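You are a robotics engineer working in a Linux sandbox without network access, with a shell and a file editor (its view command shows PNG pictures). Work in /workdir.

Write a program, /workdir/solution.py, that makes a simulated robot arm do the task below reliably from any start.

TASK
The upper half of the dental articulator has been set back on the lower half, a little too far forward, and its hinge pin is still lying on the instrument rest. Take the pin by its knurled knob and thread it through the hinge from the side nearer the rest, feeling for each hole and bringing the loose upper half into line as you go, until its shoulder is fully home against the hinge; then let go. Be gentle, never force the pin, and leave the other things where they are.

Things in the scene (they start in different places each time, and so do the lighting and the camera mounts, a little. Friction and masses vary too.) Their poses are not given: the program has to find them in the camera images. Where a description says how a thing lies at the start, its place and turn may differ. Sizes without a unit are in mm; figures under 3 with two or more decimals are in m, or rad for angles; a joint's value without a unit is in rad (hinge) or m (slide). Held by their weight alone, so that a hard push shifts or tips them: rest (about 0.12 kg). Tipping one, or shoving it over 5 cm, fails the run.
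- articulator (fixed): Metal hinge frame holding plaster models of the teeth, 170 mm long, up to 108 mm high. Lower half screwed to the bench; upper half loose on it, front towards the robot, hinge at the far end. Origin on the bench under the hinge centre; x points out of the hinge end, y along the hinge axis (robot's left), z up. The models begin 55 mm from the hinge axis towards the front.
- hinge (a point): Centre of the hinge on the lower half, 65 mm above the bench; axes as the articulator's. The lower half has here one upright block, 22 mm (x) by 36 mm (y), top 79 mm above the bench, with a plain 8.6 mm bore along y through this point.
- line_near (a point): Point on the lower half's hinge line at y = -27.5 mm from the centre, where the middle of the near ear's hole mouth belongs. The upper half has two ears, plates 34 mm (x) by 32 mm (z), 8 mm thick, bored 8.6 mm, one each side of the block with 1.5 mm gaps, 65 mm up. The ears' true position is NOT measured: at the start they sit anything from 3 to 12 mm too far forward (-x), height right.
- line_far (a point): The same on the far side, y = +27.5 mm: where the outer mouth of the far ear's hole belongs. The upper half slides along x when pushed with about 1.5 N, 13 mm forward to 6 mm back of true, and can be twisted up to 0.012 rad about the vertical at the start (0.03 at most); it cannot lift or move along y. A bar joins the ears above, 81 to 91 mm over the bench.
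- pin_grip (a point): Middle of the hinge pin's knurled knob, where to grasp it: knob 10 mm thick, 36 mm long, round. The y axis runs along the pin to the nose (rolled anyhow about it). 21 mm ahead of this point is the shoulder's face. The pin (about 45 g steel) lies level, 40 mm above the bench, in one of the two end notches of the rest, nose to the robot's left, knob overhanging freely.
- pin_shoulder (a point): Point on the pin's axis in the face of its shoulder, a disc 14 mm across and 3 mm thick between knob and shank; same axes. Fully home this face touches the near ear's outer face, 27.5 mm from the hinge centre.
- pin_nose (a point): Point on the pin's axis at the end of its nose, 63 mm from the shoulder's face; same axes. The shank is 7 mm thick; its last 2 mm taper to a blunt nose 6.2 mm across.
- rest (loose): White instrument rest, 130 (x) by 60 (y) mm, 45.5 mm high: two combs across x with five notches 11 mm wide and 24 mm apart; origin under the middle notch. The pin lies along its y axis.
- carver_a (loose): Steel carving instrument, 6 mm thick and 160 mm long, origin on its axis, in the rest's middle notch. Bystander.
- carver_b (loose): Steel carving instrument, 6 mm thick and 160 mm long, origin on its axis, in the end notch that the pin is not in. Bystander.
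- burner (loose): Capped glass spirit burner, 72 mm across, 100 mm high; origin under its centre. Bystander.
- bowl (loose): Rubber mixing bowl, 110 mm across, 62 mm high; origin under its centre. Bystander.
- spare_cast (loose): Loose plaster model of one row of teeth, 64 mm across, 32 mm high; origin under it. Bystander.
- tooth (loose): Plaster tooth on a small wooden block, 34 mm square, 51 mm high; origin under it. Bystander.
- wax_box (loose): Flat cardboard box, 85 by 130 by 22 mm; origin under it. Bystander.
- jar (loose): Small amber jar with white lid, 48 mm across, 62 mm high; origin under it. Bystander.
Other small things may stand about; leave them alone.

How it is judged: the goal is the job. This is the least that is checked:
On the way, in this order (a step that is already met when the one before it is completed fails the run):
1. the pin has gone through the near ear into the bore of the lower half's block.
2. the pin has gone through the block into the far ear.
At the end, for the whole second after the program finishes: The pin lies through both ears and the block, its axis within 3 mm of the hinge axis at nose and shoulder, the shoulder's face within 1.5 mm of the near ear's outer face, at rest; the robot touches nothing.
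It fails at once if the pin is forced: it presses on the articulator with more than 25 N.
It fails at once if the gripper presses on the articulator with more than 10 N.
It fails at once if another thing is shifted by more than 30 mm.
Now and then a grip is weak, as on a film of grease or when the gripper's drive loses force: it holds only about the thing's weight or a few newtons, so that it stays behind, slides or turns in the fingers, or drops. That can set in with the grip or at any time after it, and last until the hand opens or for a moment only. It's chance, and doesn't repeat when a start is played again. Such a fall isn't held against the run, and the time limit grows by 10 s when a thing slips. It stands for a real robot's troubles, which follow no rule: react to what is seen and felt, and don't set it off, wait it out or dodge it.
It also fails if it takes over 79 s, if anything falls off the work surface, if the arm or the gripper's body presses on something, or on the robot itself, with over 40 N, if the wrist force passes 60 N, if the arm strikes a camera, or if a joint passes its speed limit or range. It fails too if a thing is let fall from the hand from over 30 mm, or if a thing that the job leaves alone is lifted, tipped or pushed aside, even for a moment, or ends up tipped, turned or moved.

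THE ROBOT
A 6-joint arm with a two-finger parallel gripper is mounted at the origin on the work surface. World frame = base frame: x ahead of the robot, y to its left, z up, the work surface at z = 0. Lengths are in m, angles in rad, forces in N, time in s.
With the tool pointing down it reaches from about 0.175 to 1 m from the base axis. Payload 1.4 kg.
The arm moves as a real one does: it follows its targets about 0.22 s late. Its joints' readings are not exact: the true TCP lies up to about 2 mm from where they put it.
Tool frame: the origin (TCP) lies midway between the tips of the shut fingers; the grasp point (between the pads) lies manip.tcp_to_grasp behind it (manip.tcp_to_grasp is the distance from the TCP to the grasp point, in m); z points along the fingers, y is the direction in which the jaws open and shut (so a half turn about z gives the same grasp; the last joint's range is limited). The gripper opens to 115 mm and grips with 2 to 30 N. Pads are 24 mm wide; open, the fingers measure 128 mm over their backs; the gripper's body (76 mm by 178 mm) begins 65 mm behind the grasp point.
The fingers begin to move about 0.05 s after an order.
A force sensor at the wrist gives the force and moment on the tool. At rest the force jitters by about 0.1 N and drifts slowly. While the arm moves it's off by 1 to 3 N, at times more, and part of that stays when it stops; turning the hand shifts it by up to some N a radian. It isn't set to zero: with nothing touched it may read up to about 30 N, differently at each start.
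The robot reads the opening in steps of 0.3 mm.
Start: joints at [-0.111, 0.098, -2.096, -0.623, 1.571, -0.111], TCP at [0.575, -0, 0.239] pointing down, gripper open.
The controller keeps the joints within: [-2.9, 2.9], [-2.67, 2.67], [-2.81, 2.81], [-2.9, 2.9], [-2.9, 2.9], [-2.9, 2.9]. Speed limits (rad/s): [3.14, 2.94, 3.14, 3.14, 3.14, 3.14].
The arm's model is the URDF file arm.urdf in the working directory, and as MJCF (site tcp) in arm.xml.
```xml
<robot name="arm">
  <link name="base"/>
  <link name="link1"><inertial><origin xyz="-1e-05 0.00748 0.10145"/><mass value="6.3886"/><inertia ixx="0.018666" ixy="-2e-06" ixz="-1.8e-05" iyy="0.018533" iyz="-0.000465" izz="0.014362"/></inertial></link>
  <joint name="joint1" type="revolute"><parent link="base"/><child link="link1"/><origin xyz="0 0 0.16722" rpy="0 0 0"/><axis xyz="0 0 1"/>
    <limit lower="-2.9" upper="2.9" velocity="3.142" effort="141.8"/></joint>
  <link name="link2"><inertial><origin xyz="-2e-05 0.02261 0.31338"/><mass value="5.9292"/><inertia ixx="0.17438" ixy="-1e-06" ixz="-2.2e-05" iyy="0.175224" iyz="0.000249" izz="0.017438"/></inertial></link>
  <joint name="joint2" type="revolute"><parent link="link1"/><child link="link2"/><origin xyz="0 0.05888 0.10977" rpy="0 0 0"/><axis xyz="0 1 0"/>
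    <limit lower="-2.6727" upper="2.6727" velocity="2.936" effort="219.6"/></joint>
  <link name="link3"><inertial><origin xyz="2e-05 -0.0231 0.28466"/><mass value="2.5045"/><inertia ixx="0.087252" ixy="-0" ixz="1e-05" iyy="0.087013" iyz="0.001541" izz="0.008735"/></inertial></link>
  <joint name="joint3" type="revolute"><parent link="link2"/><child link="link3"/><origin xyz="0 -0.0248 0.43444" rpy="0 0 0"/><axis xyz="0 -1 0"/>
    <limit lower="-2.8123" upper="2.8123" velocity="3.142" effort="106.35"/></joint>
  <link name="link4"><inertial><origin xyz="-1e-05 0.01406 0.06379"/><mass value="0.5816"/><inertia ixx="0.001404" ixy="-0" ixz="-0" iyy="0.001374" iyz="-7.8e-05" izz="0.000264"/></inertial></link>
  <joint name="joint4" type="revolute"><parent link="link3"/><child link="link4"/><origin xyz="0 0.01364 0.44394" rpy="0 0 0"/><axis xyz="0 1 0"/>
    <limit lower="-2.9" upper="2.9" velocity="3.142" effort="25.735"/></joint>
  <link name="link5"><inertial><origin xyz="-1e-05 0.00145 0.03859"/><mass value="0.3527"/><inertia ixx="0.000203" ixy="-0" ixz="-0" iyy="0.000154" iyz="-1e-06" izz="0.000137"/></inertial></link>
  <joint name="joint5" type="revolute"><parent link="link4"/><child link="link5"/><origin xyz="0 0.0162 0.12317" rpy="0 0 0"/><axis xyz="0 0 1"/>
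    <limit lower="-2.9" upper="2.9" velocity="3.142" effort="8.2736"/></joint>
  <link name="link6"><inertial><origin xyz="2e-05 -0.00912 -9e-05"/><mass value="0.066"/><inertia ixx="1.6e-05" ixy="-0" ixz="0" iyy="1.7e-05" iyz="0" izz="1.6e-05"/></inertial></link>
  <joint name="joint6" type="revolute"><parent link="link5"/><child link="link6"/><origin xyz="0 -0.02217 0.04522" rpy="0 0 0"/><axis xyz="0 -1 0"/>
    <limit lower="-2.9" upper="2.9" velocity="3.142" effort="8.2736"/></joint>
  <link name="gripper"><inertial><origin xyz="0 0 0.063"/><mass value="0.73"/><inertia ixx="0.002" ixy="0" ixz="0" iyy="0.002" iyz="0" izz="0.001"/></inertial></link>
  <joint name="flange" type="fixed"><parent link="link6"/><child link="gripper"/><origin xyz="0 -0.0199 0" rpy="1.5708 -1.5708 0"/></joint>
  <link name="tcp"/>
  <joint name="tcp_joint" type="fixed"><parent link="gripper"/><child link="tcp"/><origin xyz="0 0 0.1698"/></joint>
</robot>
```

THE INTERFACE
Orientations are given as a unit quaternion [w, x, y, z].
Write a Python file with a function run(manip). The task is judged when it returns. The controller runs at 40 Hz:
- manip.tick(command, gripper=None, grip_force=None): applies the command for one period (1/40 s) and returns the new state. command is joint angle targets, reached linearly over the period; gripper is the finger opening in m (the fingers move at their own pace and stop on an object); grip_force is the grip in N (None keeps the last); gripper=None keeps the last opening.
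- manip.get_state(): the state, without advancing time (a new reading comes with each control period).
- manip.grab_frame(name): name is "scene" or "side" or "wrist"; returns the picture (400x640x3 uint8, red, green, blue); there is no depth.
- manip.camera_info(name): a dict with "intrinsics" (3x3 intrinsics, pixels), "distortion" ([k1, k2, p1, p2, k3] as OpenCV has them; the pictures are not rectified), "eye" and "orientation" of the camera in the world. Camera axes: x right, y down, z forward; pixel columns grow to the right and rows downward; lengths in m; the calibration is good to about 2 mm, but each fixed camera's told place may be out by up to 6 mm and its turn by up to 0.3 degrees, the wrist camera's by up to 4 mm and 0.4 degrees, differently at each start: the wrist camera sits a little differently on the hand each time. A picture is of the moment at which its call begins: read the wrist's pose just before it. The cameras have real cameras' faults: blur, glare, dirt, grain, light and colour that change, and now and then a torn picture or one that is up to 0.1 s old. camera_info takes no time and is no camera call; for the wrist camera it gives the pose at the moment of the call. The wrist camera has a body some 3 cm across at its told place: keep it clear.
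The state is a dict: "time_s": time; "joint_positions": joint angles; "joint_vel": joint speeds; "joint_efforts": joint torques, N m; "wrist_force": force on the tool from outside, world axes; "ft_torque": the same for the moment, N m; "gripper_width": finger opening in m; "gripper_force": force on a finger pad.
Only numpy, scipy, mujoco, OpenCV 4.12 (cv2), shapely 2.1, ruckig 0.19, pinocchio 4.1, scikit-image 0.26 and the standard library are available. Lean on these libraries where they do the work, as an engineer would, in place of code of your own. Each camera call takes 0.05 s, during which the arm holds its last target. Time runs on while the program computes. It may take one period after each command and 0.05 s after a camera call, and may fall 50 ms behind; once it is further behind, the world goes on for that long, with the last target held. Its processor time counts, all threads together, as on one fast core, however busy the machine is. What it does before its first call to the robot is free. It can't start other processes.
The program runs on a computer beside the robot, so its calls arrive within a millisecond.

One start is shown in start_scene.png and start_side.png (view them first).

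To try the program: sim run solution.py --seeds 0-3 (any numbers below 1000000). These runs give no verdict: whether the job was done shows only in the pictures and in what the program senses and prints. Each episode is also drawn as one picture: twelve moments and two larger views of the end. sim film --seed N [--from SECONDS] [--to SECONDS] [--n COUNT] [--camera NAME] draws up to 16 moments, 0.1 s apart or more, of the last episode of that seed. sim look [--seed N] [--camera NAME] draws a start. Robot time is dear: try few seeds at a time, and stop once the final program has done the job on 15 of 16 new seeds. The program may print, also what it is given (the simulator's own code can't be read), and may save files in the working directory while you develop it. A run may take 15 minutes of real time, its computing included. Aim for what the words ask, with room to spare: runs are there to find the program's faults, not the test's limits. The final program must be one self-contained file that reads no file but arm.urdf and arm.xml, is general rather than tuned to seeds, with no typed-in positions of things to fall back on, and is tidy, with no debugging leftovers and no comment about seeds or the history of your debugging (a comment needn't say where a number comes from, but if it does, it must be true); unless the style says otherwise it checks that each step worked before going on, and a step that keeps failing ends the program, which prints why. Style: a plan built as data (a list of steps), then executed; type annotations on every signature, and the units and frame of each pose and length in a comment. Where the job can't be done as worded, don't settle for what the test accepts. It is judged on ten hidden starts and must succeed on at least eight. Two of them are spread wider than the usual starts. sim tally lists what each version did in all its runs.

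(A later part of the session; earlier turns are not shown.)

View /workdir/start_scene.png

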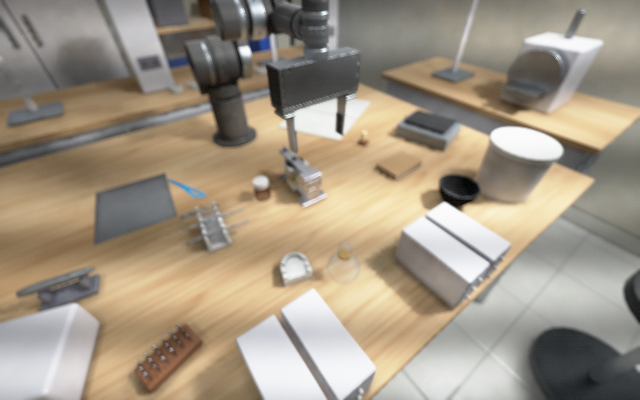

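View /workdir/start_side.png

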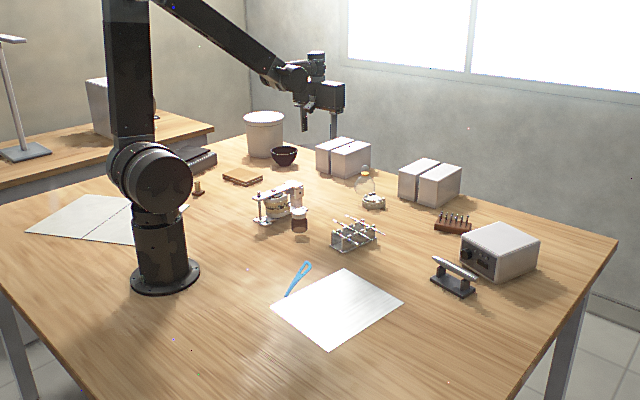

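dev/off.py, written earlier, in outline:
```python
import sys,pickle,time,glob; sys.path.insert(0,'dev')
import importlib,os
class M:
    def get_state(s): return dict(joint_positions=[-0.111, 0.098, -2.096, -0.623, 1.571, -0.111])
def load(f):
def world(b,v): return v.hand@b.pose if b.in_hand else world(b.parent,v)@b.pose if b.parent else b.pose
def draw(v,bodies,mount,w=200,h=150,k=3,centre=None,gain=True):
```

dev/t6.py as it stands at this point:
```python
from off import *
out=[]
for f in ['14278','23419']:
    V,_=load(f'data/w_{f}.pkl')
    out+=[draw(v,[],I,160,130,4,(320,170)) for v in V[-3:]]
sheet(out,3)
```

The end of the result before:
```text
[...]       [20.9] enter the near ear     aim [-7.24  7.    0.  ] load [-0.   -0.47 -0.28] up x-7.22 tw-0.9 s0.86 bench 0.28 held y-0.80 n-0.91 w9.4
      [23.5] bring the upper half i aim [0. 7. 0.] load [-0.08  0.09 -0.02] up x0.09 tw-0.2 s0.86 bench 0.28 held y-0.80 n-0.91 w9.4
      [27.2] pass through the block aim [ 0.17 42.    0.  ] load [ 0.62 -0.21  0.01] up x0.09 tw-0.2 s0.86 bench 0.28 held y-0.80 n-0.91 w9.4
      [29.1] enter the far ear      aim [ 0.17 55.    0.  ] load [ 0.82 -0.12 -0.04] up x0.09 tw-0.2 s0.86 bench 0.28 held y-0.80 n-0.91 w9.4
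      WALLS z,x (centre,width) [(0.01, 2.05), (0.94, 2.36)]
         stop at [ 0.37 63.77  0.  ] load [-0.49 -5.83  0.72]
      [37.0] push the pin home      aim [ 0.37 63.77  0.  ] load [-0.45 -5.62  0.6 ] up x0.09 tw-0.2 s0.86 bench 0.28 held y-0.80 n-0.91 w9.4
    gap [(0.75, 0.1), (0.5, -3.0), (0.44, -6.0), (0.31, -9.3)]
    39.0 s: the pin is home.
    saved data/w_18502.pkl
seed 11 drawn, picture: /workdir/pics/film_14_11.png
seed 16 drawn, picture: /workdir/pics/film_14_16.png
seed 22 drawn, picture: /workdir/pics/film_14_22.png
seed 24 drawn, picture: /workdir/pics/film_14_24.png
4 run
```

```bash
cd /workdir; cat > dev/t6.py <<'E'
from off import *
V,_=load(f'data/w_71961.pkl'); out=[draw(v,[],I,110,140,3,(320,185)) for v in V[4:7]]
V,Lg=load(f'data/w_53170.pkl'); print([round(v.t,1) for v in V])
out+=[draw(v,[],I,110,140,3,(320,170)) for v in V[6:11]]+[draw(v,[],I,110,140,3,(320,185)) for v in V[-4:-2]]
sheet(out,5)
sheet([v.im[:,:,::-1] for v in V[11:]],3,'pics/m2.png')
for q,s in Lg[760:1150:6]: print(round(s['time_s'],2),s['wrist_force']-Lg[760][1]['wrist_force'],round(s['gripper_force'],1),round(s['gripper_width']*1e3,1))
E
python dev/t6.py
```

View /workdir/pics/m.png

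View /workdir/pics/m2.png

```text
[0.1, 1.9, 4.8, 7.1, 9.7, 11.4, 14.2, 17.0, 18.7, 27.6, 28.2, 28.8, 38.1, 39.4, 41.6, 43.0, 45.3, 46.7, 49.9, 52.5, 56.1, 57.5]
20.56 [0. 0. 0.] 30.0 9.4
20.71 [-0.2   0.07 -0.19] 30.0 9.4
20.86 [-0.1   0.27 -0.42] 30.0 9.4
21.01 [-0.23 -0.   -0.25] 30.0 9.4
21.16 [-0.52  0.56 -0.24] 30.0 9.4
21.31 [-0.75 -1.57  0.05] 30.0 9.4
21.46 [-1.2  -3.6   0.21] 30.0 9.4
21.61 [-0.84 -3.34  0.37] 30.0 9.4
21.76 [-0.   -0.9  -0.14] 30.0 9.4
21.91 [-0.44  0.55 -0.14] 30.0 9.4
22.06 [-0.66  0.32 -0.36] 30.0 9.4
22.21 [-0.54  0.43 -0.04] 30.0 9.4
22.36 [-0.61  0.54 -0.26] 30.0 9.4
22.51 [-0.59 -0.03 -0.3 ] 30.0 9.4
22.66 [-0.52  0.28 -0.62] 30.0 9.4
22.81 [-0.43  0.22 -0.46] 30.0 9.4
22.96 [-0.58  0.32 -0.37] 30.0 9.4
23.11 [-0.54  0.19 -0.52] 30.0 9.4
23.26 [-0.65 -2.5   0.16] 30.0 9.4
23.41 [-1.13 -5.74  0.55] 30.0 9.4
23.56 [-0.55 -2.37 -0.44] 30.0 9.4
23.71 [ 0.05  0.06 -0.23] 30.0 9.4
23.86 [ 0.03  0.43 -0.36] 30.0 9.4
24.01 [-0.01  0.3  -0.13] 30.0 9.4
24.16 [-0.21  0.31  0.01] 30.0 9.4
24.31 [-0.02  0.47  0.09] 30.0 9.4
24.46 [-0.46  0.43 -0.38] 30.0 9.4
24.61 [-0.62  0.36 -0.03] 30.0 9.4
24.76 [-0.34  0.51 -0.22] 30.0 9.4
24.91 [-0.43  0.48 -0.19] 30.0 9.4
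25.06 [-0.37  0.44 -0.24] 30.0 9.4
25.21 [-0.38  0.44 -0.18] 30.0 9.4
25.36 [-0.66  0.35 -0.27] 30.0 9.4
25.51 [-0.36  0.13 -0.32] 30.0 9.4
25.66 [-0.59  0.17 -0.23] 30.0 9.4
25.81 [-0.69  0.24 -0.65] 30.0 9.4
25.96 [-0.49  0.26 -0.87] 30.0 9.4
26.11 [-0.4   0.2  -0.77] 30.0 9.4
26.26 [-0.19 -0.15 -1.  ] 30.0 9.4
26.41 [-0.55  0.54 -1.17] 30.0 9.4
26.56 [-0.37  0.66 -1.12] 30.0 9.4
26.71 [-0.43  0.37 -0.93] 30.0 9.4
26.86 [-0.21  0.45 -0.66] 30.0 9.4
27.01 [-0.39  0.23 -0.8 ] 30.0 9.4
27.16 [-0.33  0.19 -0.74] 30.0 9.4
27.31 [-0.63  0.52 -1.02] 30.0 9.4
27.46 [-0.38  0.24 -0.67] 30.0 9.4
27.66 [-0.57  0.14 -0.75] 30.0 9.4
27.81 [-0.4   0.23 -0.8 ] 30.0 9.4
27.96 [-0.26  0.41 -0.96] 30.0 9.4
28.11 [-0.31  0.18 -1.1 ] 30.0 9.4
28.31 [-0.44  0.16 -0.76] 30.0 9.4
28.46 [-0.8   0.37 -0.76] 30.0 9.4
28.61 [-0.44  0.12 -0.87] 30.0 9.4
28.76 [-0.43  0.19 -0.78] 30.0 9.4
28.96 [-0.42  0.14 -0.93] 30.0 9.4
29.11 [-0.35  0.38 -0.35] 30.0 9.4
29.26 [-0.06  0.85  0.03] 30.0 9.4
29.41 [-1.28  0.46  0.27] 30.0 9.4
29.56 [-0.51  0.7  -0.81] 30.0 9.4
29.71 [-0.22  0.28 -0.22] 30.0 9.4
29.86 [-1.07  0.95  0.17] 30.0 9.4
30.01 [-0.14  0.62  0.11] 30.0 9.4
30.16 [-0.48  0.3  -0.28] 30.0 9.4
30.31 [-0.26  0.23 -0.48] 30.0 9.4
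```

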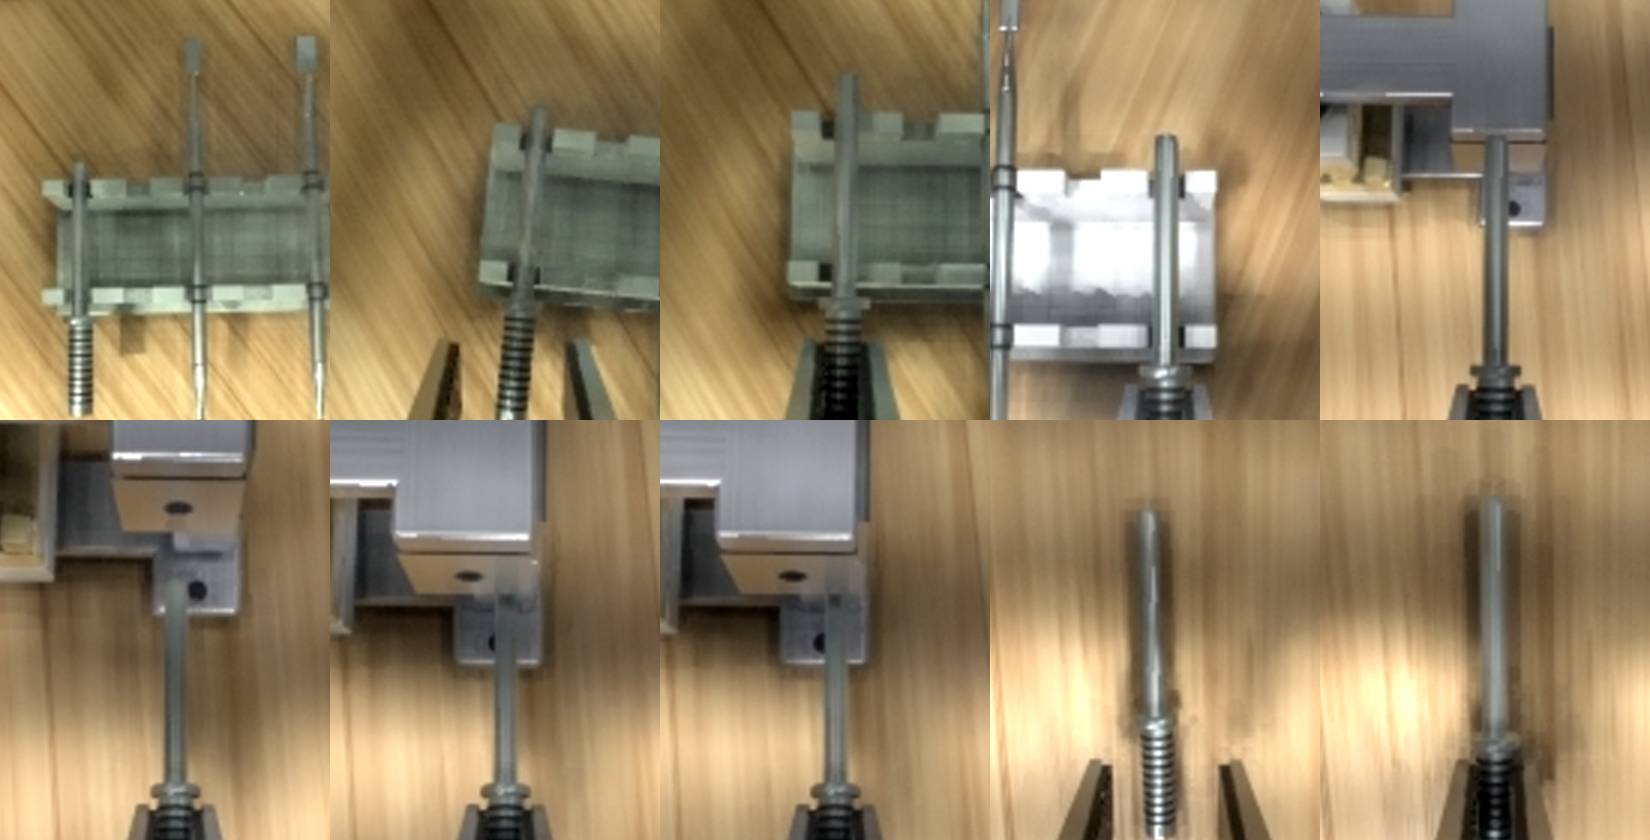

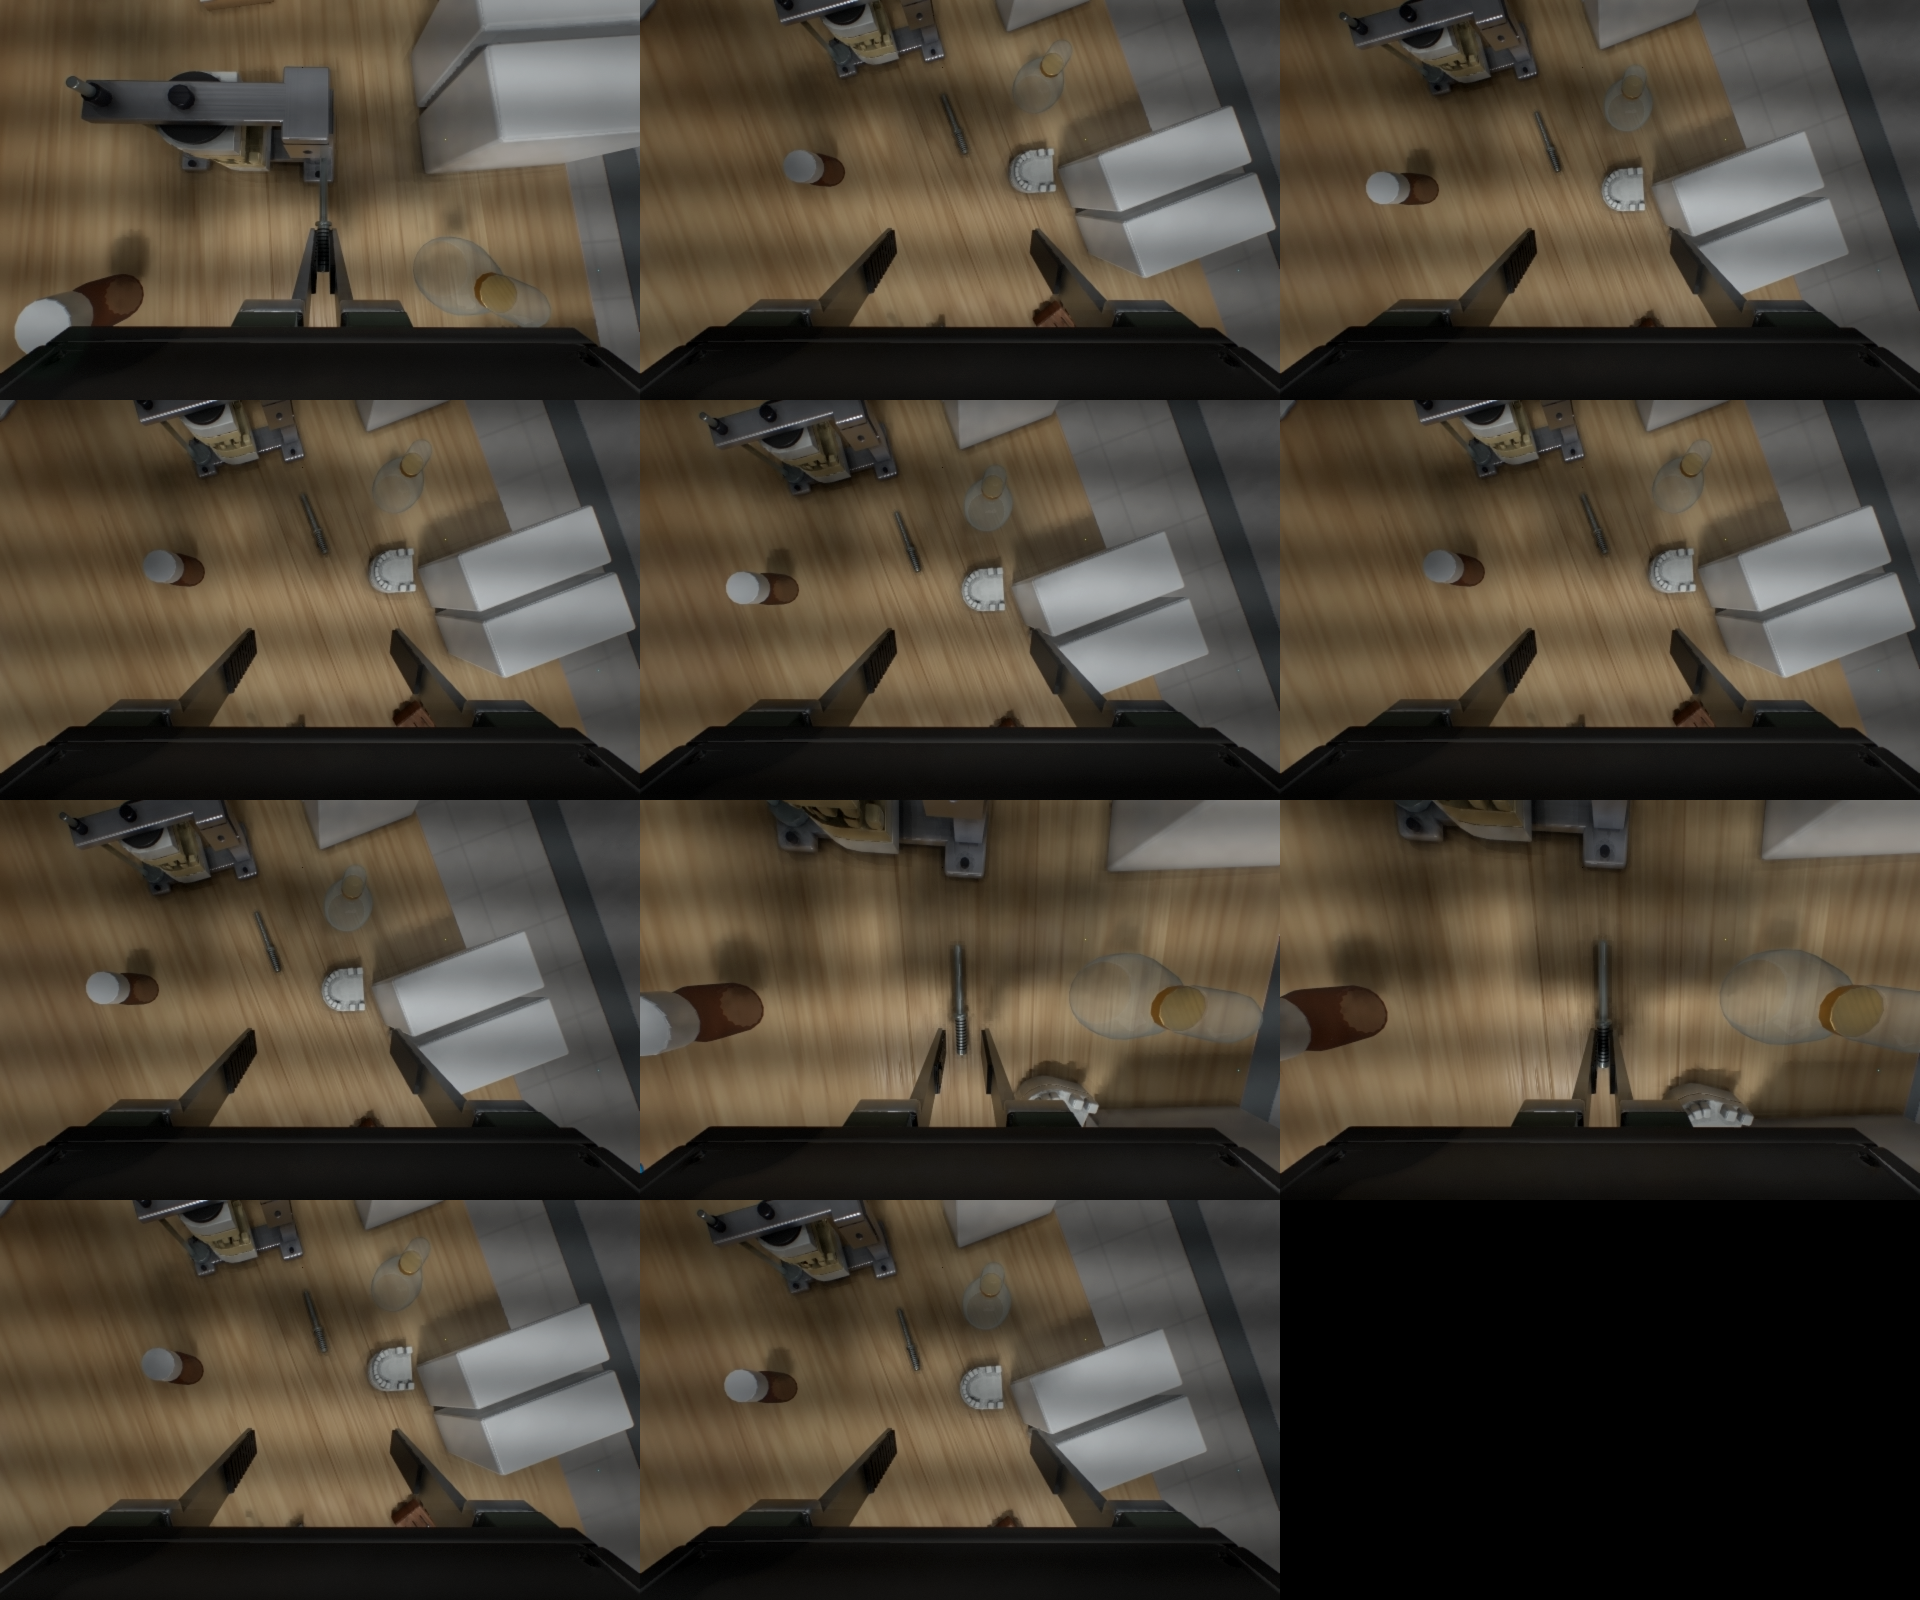

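```bash
cd /workdir; cat > dev/t7.py <<'E'
from off import *
def calib(V):
    j=Job.__new__(Job); j.mount=I; j.overviews=V[:2]; j.lower=Body(LOWER,I,FIXED); j.upper=Body(UPPER,I,FIXED,parent=j.lower)
    j.rough_upper,_=search(V[:2],I,UPPER_STENCIL,(.2,-.55),(.85,.45),np.arange(-1.02,1.03,.06),.003)
    it=iter(V[2:4])
    class A:
        def swing(s,g):pass
        def look(s): return next(it)
    j.arm=A(); j.measure_articulator(); return j
if __name__=='__main__':
  H=inverse(hand_turn(np.pi/2,.4)@pose((0,0,.0115)))
  for f in sorted(glob.glob('data/w_*.pkl')):
    V,_=load(f); j=calib(V); print(f)
    for i,v in enumerate(V[4:],4):
        if not .008<v.opening<.011 or i>8: continue
        along=np.r_[np.arange(30,76,4),np.arange(76,92,1)]*MM
        strip=np.array([[(x*MM,y,2.5*MM) for y in along] for x in (-1.5,0,1.5)])
        p=sample(v.layers,v.pixels(apply(inverse(v.camera@j.mount)@v.hand@H,strip))).mean(0)
        print(i,' '.join('%2d'%min(99,100*x) for x in p[:12,2]),'|',' '.join('%2d'%min(99,100*x) for x in p[12:,2]))
E
python dev/t7.py
```

```text
data/w_14278.pkl
6 99 99 99 99 99 99 99 99 99 99 99 99 | 99 99 99 99 99 99 96 87 64 40 19  9  7  8  8  8
7 96 96 99 99 99 99 99 99 99 99 99 99 | 99 99 99 99 99 99 99 99 99 99 99 99 99 99 99 99
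8 95 95 96 96 97 99 99 99 99 99 99 99 | 99 99 99 99 99 99 99 99 99 99 99 97 90 75 51 27
data/w_18502.pkl
6 97 96 96 96 96 97 98 97 97 99 95 86 | 86 86 86 86 85 82 74 58 35 17  9  7  7  7  8  8
7 80 80 81 82 85 87 91 97 99 99 99 98 | 97 97 97 98 98 99 99 99 99 99 99 99 99 99 99 99
8 82 81 81 83 86 87 89 90 93 96 98 99 | 99 99 99 99 99 99 99 99 99 99 99 99 97 85 72 63
data/w_23419.pkl
6 99 99 99 99 99 99 99 99 99 99 99 99 | 99 99 99 99 99 98 94 83 61 38 22 14 11  9  7  6
7 94 96 98 98 98 99 99 99 99 99 99 99 | 99 99 99 99 99 99 99 99 99 99 99 99 99 99 99 99
8 95 96 96 97 97 98 99 99 99 99 99 99 | 99 99 99 99 99 99 99 99 99 99 99 99 99 97 82 69
data/w_40370.pkl
6 99 99 99 99 99 99 99 99 99 99 99 99 | 99 99 99 99 98 97 94 81 59 35 15  5  3  2  3  4
7 99 99 99 99 99 99 99 99 99 99 99 99 | 99 99 99 99 99 99 99 99 99 99 99 99 99 99 99 99
8 99 99 99 99 99 99 99 99 99 99 99 99 | 99 99 99 99 99 99 99 99 99 99 99 99 99 99 94 73
data/w_53170.pkl
6 98 98 98 97 98 99 99 99 99 99 99 97 | 96 95 95 95 94 91 76 54 40 27 16 12 11  9  8  6
7 85 86 87 88 89 89 88 96 99 99 99 99 | 99 99 99 99 99 99 99 99 99 99 99 99 99 99 99 99
8 78 82 81 81 83 85 87 91 93 97 98 99 | 99 99 99 99 99 99 99 99 99 99 99 99 97 82 65 49
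data/w_71961.pkl
6 99 99 99 99 99 99 99 99 99 99 99 99 | 99 99 98 98 97 96 95 94 93 93 93 91 87 75 53 27
```

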